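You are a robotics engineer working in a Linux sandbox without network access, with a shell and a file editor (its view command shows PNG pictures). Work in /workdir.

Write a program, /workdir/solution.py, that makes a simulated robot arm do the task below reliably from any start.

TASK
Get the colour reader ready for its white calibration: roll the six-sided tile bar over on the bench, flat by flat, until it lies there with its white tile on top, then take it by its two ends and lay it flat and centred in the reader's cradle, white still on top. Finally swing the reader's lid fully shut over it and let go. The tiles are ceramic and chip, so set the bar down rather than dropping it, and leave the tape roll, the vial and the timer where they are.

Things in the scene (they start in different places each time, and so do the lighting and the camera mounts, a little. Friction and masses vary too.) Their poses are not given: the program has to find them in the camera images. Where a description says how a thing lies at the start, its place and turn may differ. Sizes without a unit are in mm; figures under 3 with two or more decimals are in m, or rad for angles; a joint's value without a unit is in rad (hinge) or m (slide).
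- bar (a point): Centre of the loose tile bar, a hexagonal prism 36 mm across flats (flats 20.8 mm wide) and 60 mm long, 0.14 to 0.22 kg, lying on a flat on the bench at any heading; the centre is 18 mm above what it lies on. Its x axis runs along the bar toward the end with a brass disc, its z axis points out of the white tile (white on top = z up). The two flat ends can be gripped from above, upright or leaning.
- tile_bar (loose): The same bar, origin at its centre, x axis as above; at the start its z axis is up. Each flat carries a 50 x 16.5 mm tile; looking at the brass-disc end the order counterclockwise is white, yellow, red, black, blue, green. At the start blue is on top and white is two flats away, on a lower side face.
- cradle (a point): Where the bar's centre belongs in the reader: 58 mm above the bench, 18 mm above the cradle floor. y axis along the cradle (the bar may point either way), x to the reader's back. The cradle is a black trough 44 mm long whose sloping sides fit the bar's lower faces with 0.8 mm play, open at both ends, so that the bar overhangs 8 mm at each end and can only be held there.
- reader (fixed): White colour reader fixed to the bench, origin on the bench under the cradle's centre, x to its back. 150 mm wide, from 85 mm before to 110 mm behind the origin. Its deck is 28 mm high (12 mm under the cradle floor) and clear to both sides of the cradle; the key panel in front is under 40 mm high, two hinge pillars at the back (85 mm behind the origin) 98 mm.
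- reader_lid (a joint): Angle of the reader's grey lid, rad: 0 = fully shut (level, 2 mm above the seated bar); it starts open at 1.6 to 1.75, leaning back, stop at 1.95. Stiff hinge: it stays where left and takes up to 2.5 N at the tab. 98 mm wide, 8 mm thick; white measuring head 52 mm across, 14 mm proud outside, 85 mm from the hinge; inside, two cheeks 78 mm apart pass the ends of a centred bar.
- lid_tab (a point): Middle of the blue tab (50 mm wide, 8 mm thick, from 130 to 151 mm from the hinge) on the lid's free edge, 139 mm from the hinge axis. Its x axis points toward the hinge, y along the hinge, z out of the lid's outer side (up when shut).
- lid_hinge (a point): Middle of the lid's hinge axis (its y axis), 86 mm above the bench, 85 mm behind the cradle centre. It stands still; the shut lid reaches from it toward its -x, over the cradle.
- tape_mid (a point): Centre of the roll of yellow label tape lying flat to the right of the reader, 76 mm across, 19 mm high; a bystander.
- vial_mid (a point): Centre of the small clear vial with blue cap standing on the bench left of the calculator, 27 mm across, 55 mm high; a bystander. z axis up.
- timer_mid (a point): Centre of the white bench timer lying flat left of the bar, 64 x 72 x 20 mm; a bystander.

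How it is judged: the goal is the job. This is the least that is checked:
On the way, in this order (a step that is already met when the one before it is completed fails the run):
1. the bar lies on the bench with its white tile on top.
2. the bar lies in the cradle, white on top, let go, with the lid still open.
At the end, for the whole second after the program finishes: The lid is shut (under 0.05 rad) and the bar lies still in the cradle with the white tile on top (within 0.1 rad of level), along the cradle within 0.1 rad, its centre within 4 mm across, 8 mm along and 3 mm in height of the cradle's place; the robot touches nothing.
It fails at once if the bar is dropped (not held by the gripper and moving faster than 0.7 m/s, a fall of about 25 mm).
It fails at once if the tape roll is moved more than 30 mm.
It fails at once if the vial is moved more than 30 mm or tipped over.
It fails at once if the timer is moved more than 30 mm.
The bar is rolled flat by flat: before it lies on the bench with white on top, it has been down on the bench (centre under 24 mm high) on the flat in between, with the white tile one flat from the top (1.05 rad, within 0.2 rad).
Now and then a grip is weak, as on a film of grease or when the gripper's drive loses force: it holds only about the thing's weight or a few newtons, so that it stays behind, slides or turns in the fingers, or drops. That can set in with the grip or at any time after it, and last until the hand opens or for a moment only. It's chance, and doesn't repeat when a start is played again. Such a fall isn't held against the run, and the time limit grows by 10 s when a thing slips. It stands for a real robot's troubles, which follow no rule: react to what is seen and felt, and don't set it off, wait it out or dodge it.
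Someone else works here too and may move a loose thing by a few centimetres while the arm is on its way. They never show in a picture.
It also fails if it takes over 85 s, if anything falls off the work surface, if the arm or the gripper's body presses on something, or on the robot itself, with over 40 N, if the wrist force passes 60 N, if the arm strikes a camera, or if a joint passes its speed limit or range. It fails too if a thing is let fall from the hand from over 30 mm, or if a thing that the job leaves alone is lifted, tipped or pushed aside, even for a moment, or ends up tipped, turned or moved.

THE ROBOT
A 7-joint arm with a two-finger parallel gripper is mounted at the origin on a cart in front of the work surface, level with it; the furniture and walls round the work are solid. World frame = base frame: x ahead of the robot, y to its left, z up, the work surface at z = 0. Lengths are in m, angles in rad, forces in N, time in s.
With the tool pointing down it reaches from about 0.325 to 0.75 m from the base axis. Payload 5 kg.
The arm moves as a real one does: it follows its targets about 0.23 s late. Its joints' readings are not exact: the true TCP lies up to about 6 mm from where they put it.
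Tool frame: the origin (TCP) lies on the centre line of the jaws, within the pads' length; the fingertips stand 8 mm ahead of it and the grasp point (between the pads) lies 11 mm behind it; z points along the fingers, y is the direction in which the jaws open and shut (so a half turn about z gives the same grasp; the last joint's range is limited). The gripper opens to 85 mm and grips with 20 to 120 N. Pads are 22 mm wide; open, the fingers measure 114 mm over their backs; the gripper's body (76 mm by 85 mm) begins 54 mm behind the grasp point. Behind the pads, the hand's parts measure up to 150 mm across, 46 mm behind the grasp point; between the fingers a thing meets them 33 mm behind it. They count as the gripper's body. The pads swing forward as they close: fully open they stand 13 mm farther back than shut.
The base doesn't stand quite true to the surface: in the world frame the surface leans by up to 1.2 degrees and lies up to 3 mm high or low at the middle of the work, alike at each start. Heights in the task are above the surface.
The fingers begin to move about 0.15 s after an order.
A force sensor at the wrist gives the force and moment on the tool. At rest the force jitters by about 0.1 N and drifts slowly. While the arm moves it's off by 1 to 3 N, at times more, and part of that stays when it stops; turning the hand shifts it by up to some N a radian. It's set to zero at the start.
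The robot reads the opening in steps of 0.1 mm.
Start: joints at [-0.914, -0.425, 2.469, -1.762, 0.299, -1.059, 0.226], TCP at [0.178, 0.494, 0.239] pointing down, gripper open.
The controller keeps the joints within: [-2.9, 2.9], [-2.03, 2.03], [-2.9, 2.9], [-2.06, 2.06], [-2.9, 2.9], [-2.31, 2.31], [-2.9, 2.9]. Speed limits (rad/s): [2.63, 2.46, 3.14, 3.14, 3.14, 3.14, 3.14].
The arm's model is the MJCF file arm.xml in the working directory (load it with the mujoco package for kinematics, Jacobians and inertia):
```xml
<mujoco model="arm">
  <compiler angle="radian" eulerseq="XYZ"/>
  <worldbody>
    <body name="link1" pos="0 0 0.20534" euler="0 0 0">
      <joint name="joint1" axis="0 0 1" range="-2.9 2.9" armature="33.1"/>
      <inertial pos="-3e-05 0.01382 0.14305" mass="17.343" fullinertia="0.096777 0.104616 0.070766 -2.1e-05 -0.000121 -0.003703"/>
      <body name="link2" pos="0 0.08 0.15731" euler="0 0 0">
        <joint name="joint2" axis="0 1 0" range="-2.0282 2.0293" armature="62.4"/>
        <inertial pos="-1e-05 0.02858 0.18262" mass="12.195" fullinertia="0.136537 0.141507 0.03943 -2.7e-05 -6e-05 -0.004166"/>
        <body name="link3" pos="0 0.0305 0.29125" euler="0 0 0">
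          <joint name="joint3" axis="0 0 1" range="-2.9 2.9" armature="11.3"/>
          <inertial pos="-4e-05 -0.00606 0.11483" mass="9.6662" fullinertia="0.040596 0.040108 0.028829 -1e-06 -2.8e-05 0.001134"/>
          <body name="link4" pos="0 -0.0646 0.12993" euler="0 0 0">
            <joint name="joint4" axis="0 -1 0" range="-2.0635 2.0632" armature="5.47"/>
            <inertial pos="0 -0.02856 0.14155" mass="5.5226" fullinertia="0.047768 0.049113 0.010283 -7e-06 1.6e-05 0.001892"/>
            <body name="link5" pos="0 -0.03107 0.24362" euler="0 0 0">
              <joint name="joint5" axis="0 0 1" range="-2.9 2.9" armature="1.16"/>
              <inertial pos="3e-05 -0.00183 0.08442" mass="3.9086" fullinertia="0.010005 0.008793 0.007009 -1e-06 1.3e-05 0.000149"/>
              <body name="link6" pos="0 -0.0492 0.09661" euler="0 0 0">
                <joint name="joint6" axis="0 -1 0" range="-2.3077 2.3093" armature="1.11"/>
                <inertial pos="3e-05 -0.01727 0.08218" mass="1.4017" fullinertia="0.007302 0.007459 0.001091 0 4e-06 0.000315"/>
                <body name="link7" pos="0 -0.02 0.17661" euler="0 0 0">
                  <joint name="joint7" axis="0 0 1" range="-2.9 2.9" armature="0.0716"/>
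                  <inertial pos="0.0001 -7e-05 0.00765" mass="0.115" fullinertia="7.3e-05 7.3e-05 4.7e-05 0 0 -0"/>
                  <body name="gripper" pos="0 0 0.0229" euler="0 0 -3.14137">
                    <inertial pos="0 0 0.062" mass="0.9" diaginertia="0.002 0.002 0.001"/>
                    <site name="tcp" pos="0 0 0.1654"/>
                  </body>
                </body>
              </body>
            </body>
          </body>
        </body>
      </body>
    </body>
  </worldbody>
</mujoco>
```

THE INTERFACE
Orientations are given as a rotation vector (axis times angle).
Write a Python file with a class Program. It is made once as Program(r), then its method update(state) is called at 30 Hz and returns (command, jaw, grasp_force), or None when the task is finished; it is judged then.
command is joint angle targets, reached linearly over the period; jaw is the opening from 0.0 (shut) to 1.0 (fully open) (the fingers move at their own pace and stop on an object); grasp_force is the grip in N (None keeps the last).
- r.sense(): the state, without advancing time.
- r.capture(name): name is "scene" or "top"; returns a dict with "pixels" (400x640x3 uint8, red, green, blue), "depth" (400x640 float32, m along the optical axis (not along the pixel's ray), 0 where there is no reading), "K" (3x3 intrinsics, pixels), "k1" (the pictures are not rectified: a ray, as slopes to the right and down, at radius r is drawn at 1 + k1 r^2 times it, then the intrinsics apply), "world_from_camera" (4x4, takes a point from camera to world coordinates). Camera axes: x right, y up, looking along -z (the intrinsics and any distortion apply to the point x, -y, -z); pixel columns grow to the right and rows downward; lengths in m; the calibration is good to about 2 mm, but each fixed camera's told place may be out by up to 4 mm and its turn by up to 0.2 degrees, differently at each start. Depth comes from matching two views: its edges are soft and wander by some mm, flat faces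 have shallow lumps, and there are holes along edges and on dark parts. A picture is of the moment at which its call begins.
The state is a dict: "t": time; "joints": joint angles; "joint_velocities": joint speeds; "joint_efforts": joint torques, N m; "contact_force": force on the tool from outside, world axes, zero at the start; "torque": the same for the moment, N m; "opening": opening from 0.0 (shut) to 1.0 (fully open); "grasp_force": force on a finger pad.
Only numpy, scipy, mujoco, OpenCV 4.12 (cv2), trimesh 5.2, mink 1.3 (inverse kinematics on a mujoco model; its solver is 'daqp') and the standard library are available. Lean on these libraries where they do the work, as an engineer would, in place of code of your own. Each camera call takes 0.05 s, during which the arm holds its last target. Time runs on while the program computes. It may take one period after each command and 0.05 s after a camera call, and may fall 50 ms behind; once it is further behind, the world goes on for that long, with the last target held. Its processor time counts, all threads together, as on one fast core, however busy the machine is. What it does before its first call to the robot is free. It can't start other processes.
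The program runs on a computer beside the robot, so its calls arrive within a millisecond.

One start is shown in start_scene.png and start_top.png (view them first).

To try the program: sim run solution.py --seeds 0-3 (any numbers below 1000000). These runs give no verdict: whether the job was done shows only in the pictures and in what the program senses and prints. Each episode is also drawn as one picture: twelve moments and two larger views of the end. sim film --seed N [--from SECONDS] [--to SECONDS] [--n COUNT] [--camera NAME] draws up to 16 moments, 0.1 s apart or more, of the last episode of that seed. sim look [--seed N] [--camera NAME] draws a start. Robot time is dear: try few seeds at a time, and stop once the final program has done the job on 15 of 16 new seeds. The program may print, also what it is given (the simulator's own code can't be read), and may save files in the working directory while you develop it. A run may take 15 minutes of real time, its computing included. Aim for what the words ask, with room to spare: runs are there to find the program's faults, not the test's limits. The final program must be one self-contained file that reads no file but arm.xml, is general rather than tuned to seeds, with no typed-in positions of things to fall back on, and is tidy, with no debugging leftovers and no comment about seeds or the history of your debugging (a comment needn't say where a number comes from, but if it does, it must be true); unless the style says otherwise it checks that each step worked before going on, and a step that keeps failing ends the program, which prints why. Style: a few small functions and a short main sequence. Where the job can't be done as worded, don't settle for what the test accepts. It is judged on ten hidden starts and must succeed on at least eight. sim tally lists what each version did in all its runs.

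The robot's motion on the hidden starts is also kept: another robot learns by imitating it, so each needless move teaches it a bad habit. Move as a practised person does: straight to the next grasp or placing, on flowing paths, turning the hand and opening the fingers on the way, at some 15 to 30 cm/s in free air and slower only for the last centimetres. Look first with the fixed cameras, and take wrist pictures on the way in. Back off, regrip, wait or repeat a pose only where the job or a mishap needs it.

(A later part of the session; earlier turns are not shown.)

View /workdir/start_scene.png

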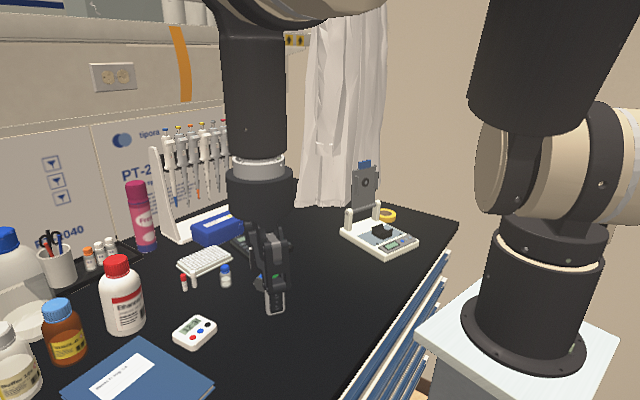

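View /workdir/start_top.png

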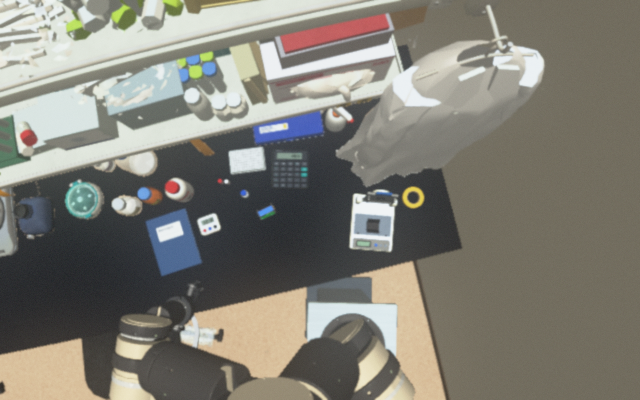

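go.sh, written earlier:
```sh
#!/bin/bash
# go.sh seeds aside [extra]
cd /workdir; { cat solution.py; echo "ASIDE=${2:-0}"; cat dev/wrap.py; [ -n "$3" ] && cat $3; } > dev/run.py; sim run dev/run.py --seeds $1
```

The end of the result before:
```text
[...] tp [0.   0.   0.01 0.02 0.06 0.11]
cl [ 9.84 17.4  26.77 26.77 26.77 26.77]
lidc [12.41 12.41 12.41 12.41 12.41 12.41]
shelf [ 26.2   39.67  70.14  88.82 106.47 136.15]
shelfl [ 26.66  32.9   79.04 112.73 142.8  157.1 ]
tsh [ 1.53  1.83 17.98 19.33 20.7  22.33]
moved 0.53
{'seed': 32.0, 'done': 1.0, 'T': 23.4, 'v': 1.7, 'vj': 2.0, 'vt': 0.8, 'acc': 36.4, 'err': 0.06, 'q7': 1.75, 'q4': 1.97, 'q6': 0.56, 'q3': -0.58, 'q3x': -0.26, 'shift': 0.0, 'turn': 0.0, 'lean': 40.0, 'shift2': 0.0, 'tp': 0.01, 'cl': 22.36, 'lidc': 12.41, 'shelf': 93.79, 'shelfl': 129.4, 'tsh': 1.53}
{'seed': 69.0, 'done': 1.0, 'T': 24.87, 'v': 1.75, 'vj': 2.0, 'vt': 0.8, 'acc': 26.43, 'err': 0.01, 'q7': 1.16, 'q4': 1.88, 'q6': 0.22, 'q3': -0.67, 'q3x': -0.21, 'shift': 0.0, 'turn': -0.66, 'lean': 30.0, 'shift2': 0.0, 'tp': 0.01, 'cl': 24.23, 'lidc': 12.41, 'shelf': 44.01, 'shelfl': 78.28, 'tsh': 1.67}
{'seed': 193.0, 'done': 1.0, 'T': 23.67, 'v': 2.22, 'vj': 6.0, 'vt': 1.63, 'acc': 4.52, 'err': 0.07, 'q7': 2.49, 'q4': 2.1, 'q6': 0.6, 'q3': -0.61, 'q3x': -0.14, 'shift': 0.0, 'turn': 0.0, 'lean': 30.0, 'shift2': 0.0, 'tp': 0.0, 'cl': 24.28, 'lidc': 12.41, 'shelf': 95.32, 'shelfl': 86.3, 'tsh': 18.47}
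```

```bash
cd /workdir && cat solution.py
```

```bash
cd /workdir && cat dev/go.sh dev/wrap.py dev/d2.py dev/d4.py; ls dev data; sim tally
```

```text
"""Roll the tile bar white side up, lay it in the reader's cradle and shut the lid.

Everything is worked out in the bench frame: the world frame tipped and raised so that the bench is z = 0.
A pose is (x, y, z, yaw, roll). For the bar, yaw is the heading of its axis and roll is 0 with white on top.
For the hand, the point is the TCP, yaw is the heading of the jaws' travel and roll is its lean about that line.
"""
from collections import deque, namedtuple
from itertools import product

import cv2
import mink
import mujoco
import numpy as np
from scipy.interpolate import BPoly, make_interp_spline
from scipy.optimize import least_squares
from scipy.spatial.transform import Rotation

cv2.setNumThreads(1)

# The bar.
FLAT = np.pi / 3
BAR_LENGTH, BAR_HEIGHT, FLAT_WIDTH = 0.060, 0.018, 0.0208
ASKEW = 0.27                                        # a roll beyond this is more than the cameras' error
WHITE, YELLOW, RED, BLUE, GREEN = range(5)          # the black tile can't be told from the bench
TILE_ANGLES, TILE_AREA = FLAT * np.array([0, 1, 2, 4, 5]), 0.050 * 0.0165
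TILE_TRUST = np.array([0.4, 1, 1, 1, 1])            # many other things are white
TILE_NORMALS = Rotation.from_rotvec(np.outer(TILE_ANGLES, [1, 0, 0])).apply([0, 0, 1])
TILE_POINTS = np.array([BAR_HEIGHT * normal + [along, 0, 0] + across * np.cross(normal, [1, 0, 0])
                        for normal in TILE_NORMALS
                        for along, across in product(np.linspace(-0.023, 0.023, 10), (-0.0055, 0, 0.0055))])

# The reader, in its own frame.
CRADLE_FLOOR, SEAT_HEIGHT = 0.040, 0.058
CRADLE_SECTIONS = ([(0, 28), (21, 28), (21, 40), (0, 40)],              # (x, z) in mm: half the foot, one side
                   [(11.3, 40), (21, 40), (21.5, 51.5), (18, 51.5)])
HINGE = np.array([0.085, 0.0, 0.086])
TAB_RADIUS, LID_HALF, LID_WIDEST = 0.139, 0.004, 1.75

# The hand.
STROKE, PAD_HALF, GRIP = 0.085, 0.011, 20.0         # a light grip slips before the wrist is overloaded
TIPS_SHUT, TIPS_ON_BAR = 0.008, 0.003               # fingertips ahead of the TCP
TIP_CLEARANCE = 0.0095                              # between fingertips and bench while gripping
COUPLING_RADIUS, COUPLING_HEIGHT = 0.037, 0.14      # the round part behind the fingers
FINGERS = np.array([*product(np.linspace(-57, 57, 7), (-11, 11), (0, 18))]) / 1000
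HAND = np.array([*product((-30, -10, 10, 30), (-20, 20), (0,)),         # the bar in it, knuckles, body
                 *product(np.linspace(-75, 75, 9), (-19, 0, 19), (38, 58)),
                 *product(np.linspace(-42, 42, 5), (-40, 0, 40), range(65, 300, 25))]) / 1000
WRIST = np.array([*product((-60, 0, 60), (-60, 0, 60), (310, 365))]) / 1000

# The arm.
RATE, LAG_TICKS, STIFFNESS, SIDE_STIFFNESS = 30, 7, 28e3, 10e3          # stiffness in N/m
WRIST_LENGTH, WRIST_REACH = 0.365, (0.41, 0.735)
ELBOW_FORWARD = np.array([1.3, 0.7, -0.4, -1.6, 0.4, -1.0, 0.0])
UNFOLD_BULGE = np.array([[0.59, 0.3, -0.63, -0.55, -0.45, -0.22, 0.15],  # keeps the hand on course while unfolding
                         [0.72, 0.37, -0.25, 0.33, -1.05, -0.23, 0.68]])

# The moves.
TOUCH, PRESS, KNOCK = 5.0, 7.0, 25.0                # N: counts as contact; is kept up; stops a free move
APPROACH_SPEED, FEEL_SPEED, UNFOLD_TIME, ROLL_TIME = 0.08, 0.0035, 2.6, 2.6
HOVER = 0.05
ROOMS = ((0.012, 1.0), (0.008, 0.92), (0.004, 0.87), (0.0, 0.87))       # margin to clutter and jaw opening, best first
USUAL_LEANS, ODD_LEANS = np.radians([30, 20, 40]), np.radians([10, 50, 0])
SHIFTS = sorted((np.array([x, y, 0, yaw, 0]) * [0.03, 0.03, 0, 0.33, 0]
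                 for x, y, yaw in product(range(-3, 4), range(-3, 4), range(-4, 5))),
                key=lambda shift: np.linalg.norm(shift * [1, 1, 0, 0.07, 0]))
UP = np.array([0.0, 0.0, 1.0, 0.0, 0.0])

Plan = namedtuple("Plan", "grasp jaw shift turn")   # hand pose, opening, change of the bar's pose, roll after that


class Failure(Exception):
    """A step has failed for good."""


# ---------------------------------------------------------------- geometry

def wrap(angle, period=2 * np.pi):
    return (angle + period / 2) % period - period / 2


def axes(pose):
    """Rotation matrix of a pose, or of each in an array of poses."""
    yaw, roll = pose.T[3:]
    c, s, cr, sr = np.cos(yaw), np.sin(yaw), np.cos(roll), np.sin(roll)
    return np.array([[c, s, 0 * c], [-s * cr, c * cr, sr], [s * sr, -c * sr, cr]]).T


def placed(pose, points):
    """Points of a pose's frame in the bench frame."""
    return points @ axes(pose).T + pose[:3]


def seen_from(pose, points):
    """Points of the bench frame in a pose's frame."""
    return (points - pose[:3]) @ axes(pose)


def backed(pose, distance):
    """The pose moved along its own z axis; for the hand that is away from the fingertips."""
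    return np.r_[placed(pose, [0, 0, distance]), pose[3:]]


def curve(*controls):
    """Poses along the Bezier curve with these control poses."""
    return BPoly(np.array(controls)[:, None], [0, 1])(np.linspace(0, 1, 60))


def carried(pose, start, end):
    """Where the hand goes when the bar in it goes from start to end, or the bar when the hand does."""
    sense = np.sign(np.cos(pose[3] - start[3]))
    return np.r_[placed(end, seen_from(start, pose[:3])), pose[3:] + (end - start)[3:] * [1, sense]]


def rolled(bar, angle):
    """The bar after tipping over its lower edge by an angle of up to one flat."""
    ahead = -np.sign(angle) * np.array([-np.sin(bar[3]), np.cos(bar[3]), 0, 0, 0])
    tilt = abs(angle) - FLAT / 2
    return bar + FLAT_WIDTH * (0.5 + np.sin(tilt)) * ahead + [0, 0, FLAT_WIDTH * np.cos(tilt) - BAR_HEIGHT, 0, angle]


def on_bench(bar):
    return bar[2] < BAR_HEIGHT + 0.012


def flats_to_go(bar):
    """Signed number of flats that the bar has to be rolled for white to come on top."""
    return -round(wrap(bar[4]) / FLAT)


def same_place(seen, expected):
    """Whether two bar poses differ by no more than cameras and arm may disagree."""
    return np.linalg.norm((seen - expected)[:3]) < 0.014 and np.all(abs(wrap(seen - expected)[3:]) < 0.3)


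# ---------------------------------------------------------------- seeing

class Camera:
    """A fixed camera and its latest picture, cropped to the work area."""

    def __init__(self, robot, name):
        self.robot, self.name = robot, name
        shot = robot.capture(name)
        self.K, self.k1, self.pose = shot["K"].copy(), shot["k1"], shot["world_from_camera"].copy()
        u, v, _ = self.project(np.array([*product((0.27, 0.72), (-0.28, 0.65), (0.0, 0.25))]))
        left, top = max(int(u.min()), 0), max(int(v.min()), 0)
        self.window = np.s_[top:int(v.max()), left:int(u.max())]
        self.K[:2, 2] -= left, top
        rows, columns = np.indices(shot["depth"][self.window].shape, np.float32)
        slopes = cv2.undistortPoints(np.dstack([columns, rows]).reshape(-1, 1, 2), self.K, np.r_[self.k1, 0, 0, 0])
        self.rays = np.insert(slopes, 2, 1, axis=2).reshape(*rows.shape, 3) * np.float32([1, -1, -1])
        self.snap(shot)

    def snap(self, shot=None):
        """Take a picture; work out each pixel's point (NaN without depth) and its share of each tile colour."""
        shot = shot or self.robot.capture(self.name)
        self.pixels, depth = shot["pixels"][self.window], shot["depth"][self.window]
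        self.depth = np.where(depth > 0, depth, np.float32("nan"))
        self.points = cv2.transform(self.rays * self.depth[..., None], self.pose[:3])
        r, g, b = cv2.split(self.pixels.astype(np.float32))
        low, high = cv2.min(cv2.min(r, g), b), cv2.max(cv2.max(r, g), b)
        strength = np.vstack([2 * low - high - 40, cv2.min(r, g) - 1.5 * b, r - 1.6 * g,
                              b - 1.2 * cv2.max(r, g), g - 1.3 * cv2.max(r, b)]).clip(0)
        self.colours = (strength / cv2.dilate(strength, np.ones((5, 5))).clip(25)).reshape(5, *r.shape)

    def correct(self, transform):
        self.pose = transform @ self.pose
        self.points = cv2.transform(self.points, transform[:3])

    def project(self, points):
        """Column, row and depth of points."""
        x, y, z = np.moveaxis(np.float32((points - self.pose[:3, 3]) @ self.pose[:3, :3]), -1, 0)
        scale = (1 + self.k1 * (x * x + y * y) / (z * z)) / z
        (fx, _, cx), (_, fy, cy), _ = self.K.tolist()
        return np.float32(cx - fx * x * scale), np.float32(cy + fy * y * scale), -z

    def between(self, low, high):
        """Mask of the pixels that lie between two heights and within the arm's reach."""
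        x, y, z = cv2.split(self.points)
        return (z > low) & (z < high) & (x > 0.25) & (x * x + y * y < 0.75 ** 2)


def rigid(shift, turn=(0, 0, 0)):
    transform = np.eye(4)
    transform[:3, :3], transform[:3, 3] = Rotation.from_rotvec(turn).as_matrix(), shift
    return transform


def fit_bench(camera):
    """The bench's plane as (slope in x, slope in y, height at the origin)."""
    points = camera.points[camera.between(-0.02, 0.02) & (camera.pixels.max(-1) < 90)][::8]
    terms = np.c_[points[:, :2], np.ones(len(points))]
    return least_squares(lambda p: terms @ p - points[:, 2], np.zeros(3), loss="cauchy", f_scale=0.004).x


def plane_frame(plane):
    return rigid([0, 0, plane[2]], [plane[1], -plane[0], 0])


def plan_view(camera, reader, half):
    """The grey picture cast on the level of the cradle's floor, in the reader's frame, at 1 mm to a pixel."""
    x, y = np.meshgrid(*[np.arange(-half, half + 1) / 1000] * 2)
    u, v, _ = camera.project(placed(reader, np.dstack([x, y, np.full_like(x, CRADLE_FLOOR)])))
    return cv2.remap(camera.pixels.mean(-1, np.float32), u, v, cv2.INTER_CUBIC)


def find_reader(camera):
    """The reader, roughly: the dark hole in the largest light thing of deck height, turned as its edges run."""
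    light = camera.pixels.min(-1) > 110
    _, labels, stats, _ = cv2.connectedComponentsWithStats(np.uint8(light & camera.between(0.015, 0.05)))
    if len(stats) < 2:
        raise Failure("the reader is not in sight")
    deck = np.uint8(labels == 1 + stats[1:, cv2.CC_STAT_AREA].argmax())
    inside = cv2.fillConvexPoly(deck, cv2.convexHull(cv2.findNonZero(deck)), 1)
    cradle = cv2.erode(inside & ~light & camera.between(0.03, 0.065), np.ones((3, 3))) > 0
    if not cradle.any():
        raise Failure("the reader's cradle is not in sight")
    reader = np.r_[np.median(camera.points[cradle][:, :2], axis=0), np.zeros(3)]
    front = plan_view(camera, reader, 100)[:, :150]
    edges = cv2.Scharr(front, -1, 1, 0) + 1j * cv2.Scharr(front, -1, 0, 1)
    reader[3] = np.angle(np.sum(abs(edges) ** 2 * np.exp(4j * np.angle(edges)))) / 4
    return reader


def match_cradle(camera, reader):
    """Move a rough reader pose to where the cradle's dark silhouette fits the picture best."""
    half, search, zoom = 55, 20, 4
    eye, size = seen_from(reader, camera.pose[:3, 3]), 2 * half + 1
    shape = np.zeros((zoom * size, zoom * size), np.uint8)
    for section, side in product(CRADLE_SECTIONS, (1, -1)):
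        corners = np.array([(side * x, y, z) for x, z in section for y in (-22, 22)]) / 1000
        cast = eye + (corners - eye) * (CRADLE_FLOOR - eye[2]) / (corners[:, 2:] - eye[2])
        cv2.fillConvexPoly(shape, cv2.convexHull(np.int32((cast[:, :2] * 1000 + size / 2) * zoom)), 255)
    shape = cv2.GaussianBlur(np.float32(cv2.resize(shape, (size, size), interpolation=cv2.INTER_AREA)), (0, 0), 1.5)
    likeness = -cv2.matchTemplate(plan_view(camera, reader, half + search).clip(0, 150), shape, cv2.TM_CCOEFF_NORMED,
                                  mask=cv2.dilate(np.uint8(shape > 128), np.ones((13, 13))))
    _, best, _, place = cv2.minMaxLoc(np.nan_to_num(likeness, posinf=0, neginf=0))
    if best < 0.55:
        raise Failure(f"the cradle can't be made out in the {camera.name} camera")
    return np.r_[placed(reader, np.r_[np.subtract(place, search) / 1000, 0]), reader[3:]]


def survey(top, scene):
    """Bring both cameras into the bench frame. Returns that frame and the reader's pose."""
    planes = [fit_bench(camera) for camera in (top, scene)]
    for camera, plane in zip((top, scene), planes):
        camera.correct(np.linalg.inv(plane_frame(plane)))
    reader = match_cradle(top, find_reader(top))
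    scene.correct(rigid((reader - match_cradle(scene, reader))[:3]))
    plane = np.mean(planes, axis=0)
    height = plane @ [0.47, 0.15, 1]                # at the middle of the work the bench is within 3 mm of zero
    return plane_frame(plane + [0, 0, np.clip(height, -0.003, 0.003) - height]), reader


def hand_error(camera, hand):
    """How far sideways the hand is seen from where the joint readings put it; zero if it is hidden."""
    points = seen_from(hand, camera.points[camera.between(hand[2] + 0.04, hand[2] + 0.2)])
    points = points[(abs(points[:, 2] - COUPLING_HEIGHT) < 0.02) & (np.hypot(*points.T[:2]) < 0.06), :2]
    if len(points) < 150:
        return np.zeros(3)
    fit = least_squares(lambda error: np.hypot(*(points - error @ axes(hand)[:2, :2]).T) - COUPLING_RADIUS,
                        np.zeros(2), loss="cauchy", f_scale=0.0015, ftol=1e-3)
    return np.r_[fit.x, 0] * (np.mean(abs(fit.fun) < 0.003) > 0.7 and np.hypot(*fit.x) < 0.018)


def agreement(cameras, poses):
    """For each bar pose: a score of its fit, the pixels of its tiles that aren't hidden, and those that match."""
    turns = axes(poses).transpose(0, 2, 1)
    points, normals = TILE_POINTS @ turns + poses[:, None, :3], TILE_NORMALS @ turns
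    tile = np.repeat(np.arange(5, dtype=np.int16), len(TILE_POINTS) // 5)
    score, shown, matched = np.zeros((3, len(poses)))
    for camera in cameras:
        sight = camera.pose[:3, 3] - poses[:, None, :3]
        spread = np.sum(normals * sight, -1).clip(0) / np.linalg.norm(sight, axis=-1) ** 3
        weight = (spread * TILE_TRUST * TILE_AREA * camera.K[0, 0] ** 2 * 5 / len(tile))[:, tile]
        u, v, depth = camera.project(points)
        rows, columns = camera.depth.shape
        match = cv2.remap(camera.colours.reshape(-1, columns), u, v + rows * tile, cv2.INTER_LINEAR)
        gap = np.fmax(cv2.remap(camera.depth, u, v, cv2.INTER_NEAREST) - depth, -1)
        near = 1 / (1 + (gap / 0.012) ** 2)
        visible = np.where(gap > 0, 1, np.maximum(near, match * (gap > -0.03)))
        score += np.sum(weight * (2.3 * match * near - visible), 1)
        shown += np.sum(weight * (gap > -0.008), 1)
        matched += np.sum(weight * (gap > -0.008) * (gap < 0.025) * (match > 0.35), 1)
    return score, shown, matched


def fit_bar(cameras, guess, spread=(0.005, 0.005, 0.004, 0.08, 0.12)):
    """Refine a bar pose by a shrinking random search. Returns the pose and its score, which is 0 if it fits badly."""
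    pose, spread, lying = guess.copy(), np.array(spread), on_bench(guess)
    if lying:
        pose[2], pose[4], spread[[2, 4]] = BAR_HEIGHT, FLAT * round(pose[4] / FLAT), 0
    random = np.random.default_rng(0)
    for shrink in 0.7 ** np.arange(7):
        steps = shrink * spread * random.standard_normal((24, 5))
< truncated lines 295-474 >
...sk(model, cost=[0, 0, 0.02, 0, 0, 0, 0], gain=0.03)
        self.elbow_task.set_target(ELBOW_FORWARD)
        self.limits = [mink.ConfigurationLimit(model, min_distance_from_limits=0.03)]
        self.jaw, self.speed, self.ticks = 1.0, 0.0, 0
        self.tared_at, self.drift_sums = None, np.c_[0.5 * np.eye(3), np.zeros(3)]

    def start(self, bench):
        """The arm starts folded backward, in which it can't reach in close; it unfolds during its first move."""
        self.bench = bench
        self.target = self.pose()
        self.folded = self.state["joints"] - self.solve(self.target, steps=60)

    def sense(self, state):
        """Take in a state. The force sensor's offset turns with the hand; it is learnt while the hand is empty."""
        self.state = state
        self.measured.update(state["joints"])
        self.tcp = self.measured.get_transform_frame_to_world("tcp", "site").as_matrix()
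        self.tared_at = self.tcp if self.tared_at is None else self.tared_at
        turned = (self.tcp - self.tared_at)[:3, :3]
        if state["opening"] > 0.8:
            self.drift_sums += turned.T @ np.c_[turned, state["contact_force"]]
        self.force = state["contact_force"] - turned @ np.linalg.solve(self.drift_sums[:, :3], self.drift_sums[:, 3])

    def pose(self):
        """The hand's pose by the joint readings."""
        tcp = np.linalg.solve(self.bench, self.tcp)
        yaw, _, lean = Rotation.from_matrix(tcp[:3, :3] @ self.TOOL).as_euler("ZYX")
        near = self.target[3] if self.ticks else 0.0
        return np.r_[tcp[:3, 3], near + wrap(yaw - near), lean]

    def allow_for(self, error):
        """From now on take the hand to be this far from where the joint readings put it."""
        self.bench, self.target = self.bench @ rigid(-error), self.target + np.r_[error, 0, 0]

    def holding(self):
        return abs(self.state["opening"] * STROKE - BAR_LENGTH) < 0.004

    def solve(self, pose, steps=2):
        tcp = np.eye(4)
        tcp[:3, :3], tcp[:3, 3] = axes(pose) @ self.TOOL, pose[:3]
        self.tcp_task.set_target(mink.SE3.from_matrix(self.bench @ tcp))
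        for _ in range(steps):
            step = mink.solve_ik(self.solved, [self.tcp_task, self.elbow_task], 1.0, "daqp", 2e-4, limits=self.limits)
            self.solved.integrate_inplace(step / max(1, abs(step).max() / 0.038), 1.0)
        return self.solved.q

    def command(self, pose):
        self.target, self.ticks = pose, self.ticks + 1
        share = ease(min(self.ticks / RATE / UNFOLD_TIME, 1.0))
        still_folded = (1 - share) * (self.folded + 3 * share * np.array([1 - share, share]) @ UNFOLD_BULGE)
        return self.solve(pose) + still_folded, self.jaw, GRIP

    def glide(self, path, speed=0.22, end_speed=0.0, carrying=False):
        """Follow a path smoothly. Returns False if a knock or the loss of the bar cuts it short."""
        distance = np.r_[0, np.cumsum(np.linalg.norm(np.diff(path, axis=0) * [1, 1, 1, 0.1, 0.3], axis=1) + 1e-9)]
        length = distance[-1]
        ticks = max(round(RATE * (length / speed + 0.45)), round(RATE * UNFOLD_TIME) - self.ticks)
        first, last = np.minimum([self.speed, end_speed], 2 * length * RATE / ticks)
        timing = BPoly.from_derivatives([0, ticks / RATE], [[0, first, 0], [length, last, 0]])
        self.speed = 0.0
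        for tick, pose in enumerate(make_interp_spline(distance, path, k=1)(timing(np.arange(1, ticks + 1) / RATE))):
            if tick <= 2 * LAG_TICKS:               # until then the arm may still press on what it is leaving
                rest = self.force
            if np.linalg.norm(self.force - rest) > KNOCK:
                self.target = self.pose()
                return False
            if carrying and not self.holding():
                return False
            yield self.command(pose)
        self.speed = last
        return True

    def tip_over(self, path, rest):
        """Follow a pose per period, raised or lowered so that what is held stays lightly on the bench."""
        heights, lifts, levels = (deque([first] * LAG_TICKS, LAG_TICKS) for first in (path[0][2], 0.0, 0.0))
        for pose in path:
            load, trailing = (self.force - rest)[2], self.pose()[2] - heights[0]
            if load > TOUCH:                        # what is felt now stems from the oldest command
                level = lifts[0] + max(load / STIFFNESS, trailing)
                lift = level + np.clip(level - levels[0], 0, 0.001) - PRESS / STIFFNESS
            else:                                   # sink, unless the hand is only trailing above its target
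                level = min(levels[-1], lifts[0] + trailing)
                lift = lifts[-1] - FEEL_SPEED / RATE * (trailing < 0.0005)
            for history, value in ((heights, pose[2] + lift), (lifts, lift), (levels, level)):
                history.append(value)
            yield self.command(pose + lift * UP)

    def set_down(self, rest, depth, sideways=np.zeros(5)):
        """Sink until the hand rests on something, giving way along `sideways`. False if nothing is met in `depth`."""
        start, resting, self.speed = self.target, 0, 0.0
        shifts = deque([(0.0, 0.0)] * LAG_TICKS, LAG_TICKS)
        for _ in range(6 * RATE):
            load, push = np.array([UP[:3], sideways[:3]]) @ (self.force - rest)
            resting = resting + 1 if load > max(TOUCH, 2 * abs(push)) else 0
            if resting > 3 or shifts[0][0] < -depth:
                break
            lift = shifts[0][0] + (load - PRESS) / STIFFNESS if load > PRESS else shifts[-1][0] - FEEL_SPEED / RATE
            side = shifts[0][1] + push / SIDE_STIFFNESS if abs(push) > 2 else shifts[-1][1]
            shifts.append((lift, side))
            yield self.command(start + lift * UP + side * sideways)
        return resting > 3

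    def set_jaw(self, jaw):
        """Move the fingers and wait until they stand on the bar or are clear of it."""
        self.jaw = jaw
        for _ in range(RATE):
            yield self.command(self.target)
            opening, force = self.state["opening"], self.state["grasp_force"]
            if (opening > 0.82) if jaw else (force > GRIP / 2 or opening < 0.6):
                return


def ease(time):
    return time * time * (3 - 2 * time)


# ---------------------------------------------------------------- the job

class Program:
    def __init__(self, robot):
        self.robot, self.arm = robot, Arm()
        self.top, self.scene = self.cameras = Camera(robot, "top"), Camera(robot, "scene")
        self.steps = self.run()

    def update(self, state):
        self.arm.sense(state)
        try:
            return next(self.steps, None)
        except Failure as failure:
            print("Stopped:", failure)
            return None

    def run(self):
        bar = self.look_round()
        for _ in range(10):
            bar, plan = yield from self.take(bar)
            bar = yield from (self.roll(bar, plan) if plan.turn else self.lay(bar, plan.shift))
            if self.seated(bar):
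                yield from self.shut_lid()
                return
        raise Failure("the bar keeps slipping and is still not in the cradle")

    def look_round(self):
        """Find the bench, the reader, the bar and the clutter."""
        bench, self.reader = survey(self.top, self.scene)
        self.arm.start(bench)
        self.seat = self.reader + [0, 0, SEAT_HEIGHT, -np.pi / 2, 0]
        bar = self.free_spot = find_bar(self.cameras)
        if bar is None:
            raise Failure("the bar is not in sight")
        self.clutter = Clutter(self.top, self.reader, bar, self.arm.target)
        return bar

    def snap_hand(self):
        """Take a picture from the side, and the joint readings of the same moment."""
        self.arm.sense(self.robot.sense())
        self.scene.snap()

    def look(self, expected):
        """Find the bar afresh. If it is neither seen nor hidden where expected, draw the arm out of the way."""
        for azimuth in (0.5, 1.0, None):
            self.top.snap()
            self.snap_hand()
            bar = find_bar(self.cameras, expected)
            if bar is not None:
                return bar
            if expected is not None and agreement(self.cameras, expected[None])[1][0] < 25:
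                return expected
            if azimuth is None:
                raise Failure("the bar is lost from sight")
            aside = np.array([0.45 * np.cos(azimuth), 0.45 * np.sin(azimuth), 0.18, azimuth - np.pi / 2, 0])
            yield from self.arm.glide(route(self.arm.target, aside, self.clutter))

    def plan(self, bar, earlier):
        """What to do next with the bar: roll it, put it in the cradle, or first bring it back to the bench."""
        if flats_to_go(bar) and on_bench(bar):
            return plan_roll(bar, self.arm.target, self.clutter, earlier)
        grasp = grasp_pose(bar, self.arm.target)
        jaw = next((jaw for margin, jaw in ROOMS if self.clutter.test(margin, jaw)([grasp])), ROOMS[-1][1])
        return Plan(grasp, jaw, shift_to(self.seat if abs(wrap(bar[4])) < ASKEW else self.free_spot, bar, grasp), 0)

    def straddling(self, bar):
        """Whether the fingers stand at both ends of the bar."""
        hand = self.arm.target
        return np.all(abs(seen_from(hand, bar[:3])) < [0.01, 0.03, 0.02]) and abs(wrap(hand[3] - bar[3], np.pi)) < 0.15

    def approach(self, bar, plan):
        """Come in above the bar and look again at it and at the hand. Returns the bar and the plan as they are now."""
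        arm = self.arm
        for _ in range(4):
            yield from arm.glide(route(arm.target, backed(plan.grasp, HOVER), self.clutter), end_speed=APPROACH_SPEED)
            bar = yield from self.look(bar)
            arm.allow_for(hand_error(self.scene, arm.pose()))
            self.clutter.update(self.top, bar, arm.pose())
            plan = self.plan(bar, plan)
            arm.jaw = plan.jaw
            if np.all(abs(backed(plan.grasp, HOVER) - arm.target) < [0.05, 0.05, 0.02, 0.5, 0.4]):
                return bar, plan
            arm.speed = 0.0
        raise Failure("the bar doesn't stay put")

    def take(self, bar):
        """Grip the bar by its ends, after checking that it lies as thought. Returns the bar and the plan for it."""
        arm = self.arm
        for _ in range(5):
            plan = self.plan(bar, None)
            arm.jaw = plan.jaw
            if self.straddling(bar):
                arrived = yield from arm.glide(curve(arm.target, plan.grasp))
            else:
                bar, plan = yield from self.approach(bar, plan)
                way_in = curve(arm.target, *(backed(plan.grasp, share * HOVER) for share in (0.95, 0.8, 0)))
                arrived = yield from arm.glide(way_in, speed=0.12)
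            if arrived:
                expected, bar = bar, (yield from self.look(bar))
                if not (same_place(bar, expected) and self.straddling(expected)):
                    continue
                self.rest = arm.force
                yield from arm.set_jaw(0.0)
                if arm.holding():
                    return expected, plan
                yield from arm.set_jaw(plan.jaw)
            yield from arm.glide(curve(arm.target, backed(arm.target, HOVER)))
            bar = yield from self.look(bar)
        raise Failure("the bar can't be gripped")

    def roll(self, bar, plan):
        """Tip the bar over its edge on to the next flat and let go. The look before the next grip checks it."""
        arm, spot = self.arm, bar + plan.shift
        hand = arm.target + max(arm.pose()[2] - arm.target[2], 0) * UP
        if plan.shift.any():
            there = carried(hand, bar, spot) + 0.002 * UP
            yield from arm.glide(curve(hand, hand + 0.01 * UP, there + 0.006 * UP, there), speed=0.08, carrying=True)
            hand = hand + 0.002 * UP
        if arm.holding():
            angles = plan.turn * ease(np.linspace(0, 1, round(ROLL_TIME * RATE)))
            yield from arm.tip_over([carried(hand, bar, rolled(spot, angle)) for angle in angles], self.rest)
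            yield from arm.set_down(self.rest, depth=0.008)
        yield from arm.set_jaw(1.0)
        self.free_spot = rolled(spot, plan.turn)
        return self.free_spot

    def lay(self, bar, shift):
        """Carry the bar over, line it up by eye, set it down by feel, let go and see how it lies."""
        arm, spot, start = self.arm, bar + shift, self.arm.target
        path = route(start, carried(start, bar, spot + 0.034 * UP), self.clutter)
        done = yield from arm.glide(path, end_speed=APPROACH_SPEED / 2, carrying=True)
        if done:
            self.snap_hand()
            held = carried(bar, start, arm.pose())
            seen = find_bar([self.scene], held)
            if seen is not None and abs(wrap(seen[4])) > ASKEW and not on_bench(spot):     # it turned in the fingers
                held = carried(seen, arm.pose(), arm.target)
                return (yield from self.lay(held, shift_to(self.free_spot, held, arm.target)))
            if seen is not None:
                held, _ = fit_bar([self.scene], np.r_[seen[:3], held[3:]], spread=(0.003, 0.003, 0.003, 0, 0))
            low = np.r_[(arm.pose() + spot - held)[:3], arm.target[3:]] + 0.005 * UP
            path = curve(arm.target, low + 0.02 * UP, low)
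            done = yield from arm.glide(path, speed=0.06, end_speed=FEEL_SPEED, carrying=True)
        if done:
            across = np.array([-np.sin(spot[3]), np.cos(spot[3]), 0, 0, 0])
            done = yield from arm.set_down(arm.force, depth=0.012, sideways=across)
        yield from arm.set_jaw(1.0)
        return (yield from self.look(spot if done else None))

    def seated(self, bar):
        return (np.all(abs(seen_from(self.seat, bar[:3])) < [0.006, 0.007, 0.006])
                and abs(wrap(bar[3] - self.seat[3], np.pi)) < 0.15 and abs(wrap(bar[4])) < ASKEW)

    def shut_lid(self):
        """Reach over the lid, draw it forward and down with the shut fingertips, press it home and let go."""
        arm, angle = self.arm, lid_angle(self.cameras, self.reader)
        for _ in range(3):
            widest = LID_WIDEST if angle is None else min(angle + 0.04, LID_WIDEST)
            arc = np.array([lid_push(self.reader, angle) for angle in np.linspace(widest + 0.16, 0.045, 40)])
            for command in arm.glide(over_lid(arm.target, arc[0])):
                arm.jaw = 0.0 if arm.target[2] > 0.13 else arm.jaw
                yield command
            home = yield from arm.glide(arc, speed=0.15, end_speed=FEEL_SPEED)
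            home = home and (yield from arm.set_down(arm.force, depth=0.016))
            yield from arm.glide(curve(arm.target, arm.target + 0.06 * UP))
            self.scene.snap()
            angle = lid_angle([self.scene], self.reader)
            if home and angle is not None and angle < 0.07:
                return
        raise Failure("the lid won't shut")
```

```text
#!/bin/bash
# go.sh seeds aside [extra]
cd /workdir; { cat solution.py; echo "ASIDE=${2:-0}"; cat dev/wrap.py; [ -n "$3" ] && cat $3; } > dev/run.py; sim run dev/run.py --seeds $1

# ======== dev wrapper
import pickle, time as _time
_Base = Program
class _Rec:
    def __init__(s, r): s.r = r; s.shots = []
    def sense(s): return s.r.sense()
    def capture(s, n):
        st = s.r.sense(); c = s.r.capture(n); s.shots.append((n, st, c)); return c
def _f(p): return None if p is None else np.round(np.asarray(p) * 1000).astype(int).tolist()
class Program(_Base):
    def __init__(s, r):
        s.rec = _Rec(r); s.log = []; s.ev = []; s.tag = 'start'; super().__init__(s.rec)
        def hook(name, ri):
            g = getattr(s.arm, name)
            def f(*a, **k):
                old = s.tag; s.tag += '.feel' if name == 'tip_over' else '.down'; n = len(s.log); p0 = a[0][-1] if name == 'tip_over' else s.arm.target
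                ok = yield from g(*a, **k); s.tag = old
                F = np.array([l['force'] for l in s.log[n:]] + [s.arm.force]) - a[ri]
                s.say('  ' + name, ok, '%.1fs' % ((len(s.log) - n) / 30), 'maxF %.0f' % np.linalg.norm(F, axis=1).max(), 'touch %.2f' % np.mean(F[:, 2] > 1.), 'shift', np.round((s.arm.target - p0)[:3] * 1000, 1)); return ok
            setattr(s.arm, name, f)
        hook('tip_over', 1); hook('set_down', 0)
        al = s.arm.allow_for
        s.arm.allow_for = lambda e: (s.say('  hand error', _f(e)), al(e))
        h = s.arm.glide
        def glide(*a, **k):
            ok = yield from h(*a, **k)
            if not ok: s.say('  glide cut', _f(s.arm.target), 'open %.1f' % (s.arm.state['opening'] * 85), s.arm.force.round(1))
            return ok
        s.arm.glide = glide
    def say(s, *a): s.ev.append('%5.1f ' % s.arm.state['t'] + ' '.join(map(str, a)))
    def look_round(s):
        b = super().look_round(); s.say('reader', _f(s.reader[[0,1,3]]), 'bar', _f(b), 'z0', _f(s.arm.bench[2, 3] + s.arm.bench[2, :2] @ [.45, .2])); return b
    def look(s, e):
        b = yield from super().look(e); s.say('  look', 'HIDDEN' if b is e else _f(b), 'diff', None if e is None else _f(np.r_[b[:3] - e[:3], wrap(b[3:] - e[3:])]), np.ravel(agreement(s.cameras, b[None])).round()); return b
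    def take(s, b):
        s.tag = 'take'; return (yield from super().take(b))
    def roll(s, b, p):
        s.tag = 'roll'; s.say('roll shift', _f(p.shift), 'lean %.0f' % np.degrees(p.grasp[4]), 'jaw', p.jaw); return (yield from super().roll(b, p))
    def lay(s, b, p):
        s.tag = 'lay'; s.say('lay'); r = yield from super().lay(b, p)
        s.say('  laid (along, across, z)', _f(seen_from(s.seat, r[:3]))); return r
    def shut_lid(s):
        s.tag = 'lid'
        if ASIDE:
            a = s.arm; back = a.target + .1 * UP; aside = np.array([.35, .35, .18, -.8, 0])
            yield from a.glide(curve(a.target, back, back, aside), speed=.3)
            for _ in range(8): yield a.command(a.target)
            s.top.snap(); s.scene.snap()
            for c in s.cameras:
                b = find_bar([c], s.seat * [1, 1, 1, 0, 0] + [0, 0, 0, s._yaw, 0]); s.say('TRUTH', c.name, None if b is None else (np.round(seen_from(s.seat, b[:3]) * 1000, 1), _f([wrap(b[3] - s.seat[3], np.pi), b[4]])))
            yield from a.glide(curve(a.target, back), speed=.3)
        s.say('lid', lid_angle(s.cameras, s.reader)); yield from super().shut_lid(); s.say('DONE lid', lid_angle([s.scene], s.reader))
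    def seated(s, b):
        s._yaw = b[3]; return super().seated(b)
    def update(s, st):
        c = super().update(st)
        if c is not None: c = s.fault(st, c)
        if c is None:
            name = '%05d' % (abs(s.rec.shots[0][2]['world_from_camera'][0, 3]) * 1e7 % 1e5)
            pickle.dump(dict(log=s.log, shots=s.rec.shots, ev=s.ev, bench=s.arm.bench), open(f'data/r{name}.pkl', 'wb'))
            print('log', name); print('\n'.join(s.ev))
        else: s.log.append(dict(st, force=s.arm.force, bench=s.arm.bench, q=c[0], jaw=c[1], tag=s.tag, target=s.arm.target))
        return c
    def fault(s, st, c): return c
_fb = find_bar
def find_bar(cams, e=None):
    b = _fb(cams, e)
    if len(cams) == 1 and e is not None and e[2] > .07: print('held', _f(e), 'seen-exp', None if b is None else (_f(np.r_[b[:3] - e[:3], wrap(b[3:] - e[3:])]), np.ravel(agreement(cams, b[None])).round()))
    return b
from rp import *
r=Rep(sys.argv[1]);t0,t1=float(sys.argv[2]),float(sys.argv[3]);st=int(sys.argv[4]) if len(sys.argv)>4 else 2
for i,l in list(enumerate(r.log))[::st]:
    if t0<l['t']<t1:
        p=r.pose(l['joints']);d=r.log[i-7]['target'];e=p-d;e[3]=wrap(e[3])
        print('%.2f'%l['t'],l['tag'],(l['target']*1000).round(1),'err',(e*1000).round(1),'F',l['contact_force'].round(1),'%.1f %.0f'%(l['opening']*85,l['grasp_force']))
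from rp import *
rows=[]
for nm in sys.argv[1:]:
    r=Rep(nm);L=r.log;tags=[l['tag'] for l in L];st=[i for i in range(1,len(L)) if tags[i]=='roll.feel' and tags[i-1]!='roll.feel'];o=[]
    for i0 in st[:2]:
        i1=i0
        while tags[i1]=='roll.feel': i1+=1
        P=np.array([r.pose(l['joints']) for l in L[i0-3:i1+8]]);T=np.array([l['target'] for l in L[i0-10:i1+1]]);F=np.array([l['force'][2] for l in L[i0-3:i1+8]])
        l0=L[i0]['target'];sg=np.sign(L[i1]['target'][4]-l0[4]);steep=max(abs(l0[4]),FLAT-abs(l0[4]));d=TIPS_ON_BAR-(BAR_HEIGHT-TIP_CLEARANCE-PAD_HALF*np.sin(steep))/np.cos(steep)
        nom=lambda l:FLAT_WIDTH*np.cos((l-l0[4])*sg-FLAT/2)+d*np.cos(l)
        img=np.full((260,600,3),255,np.uint8)
        for k in range(-4,11,2): cv2.line(img,(0,180-k*16),(600,180-k*16),(220,220,220) if k else (120,120,120))
        for y,col in(((P[:,2]-nom(P[:,4]))*1000,(0,0,255)),((T[:,2]-nom(T[:,4]))*1000,(255,0,0)),(F/5,(0,150,0))): cv2.polylines(img,[np.c_[np.arange(len(y))*6,180-y*16].astype(np.int32)],False,col,1,cv2.LINE_AA)
        cv2.putText(img,nm+' lean %.0f'%np.degrees(l0[4]),(5,250),0,.5,(0,0,0));o.append(img)
    if o: rows.append(np.hstack((o*2)[:2]))
while len(rows)%1: pass
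cv2.imwrite('/workdir/pics/a.png',np.vstack(rows))
data:
exp1.pkl
g00.pkl
g01.pkl
g02.pkl
g03.pkl
g04.pkl
g05.pkl
r11758.pkl
r14778.pkl
r49774.pkl
r70127.pkl
r72602.pkl
r87638.pkl

dev:
a1.py
bulge.py
bulge2.py
common.py
d1.py
d2.py
d3.py
d4.py
d5.py
exp1.py
go.sh
grab.py
id1.py
id2.py
id3.py
id4.py
id5.py
mc.py
path0.py
path1.py
reach.py
reach2.py
rp.py
run.py
t1.py
t2.py
t3.py
t4.py
touch.py
v1.py
v2.py
v3.py
v4.py
v5.py
wrap.py
version 1, dev/grab.py: 6 runs, on seeds 0-5; peak wrist force 0 N, highest fall 0 mm, largest shift of a thing to be left alone 0 mm
version 2, dev/exp1.py: 1 runs, on seeds 5; peak wrist force 51 N, highest fall 0 mm, largest shift of a thing to be left alone 0 mm
version 3, dev/run.py: 2 runs, on seeds 2-3; peak wrist force 1 N, highest fall 0 mm, largest shift of a thing to be left alone 0 mm
version 4, dev/run.py: 2 runs, on seeds 2-3; peak wrist force 47 N, highest fall 0 mm, largest shift of a thing to be left alone 0 mm
version 5, dev/run.py: 4 runs, on seeds 2-5; peak wrist force 37 N, highest fall 0 mm, largest shift of a thing to be left alone 0 mm
version 6, dev/run.py: 2 runs, on seeds 0-1; peak wrist force 44 N, highest fall 0 mm, largest shift of a thing to be left alone 0 mm
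version 7, dev/run.py: 3 runs, on seeds 0-2; peak wrist force 26 N, highest fall 0 mm, largest shift of a thing to be left alone 0 mm
The program as it stands hasn't run.
```

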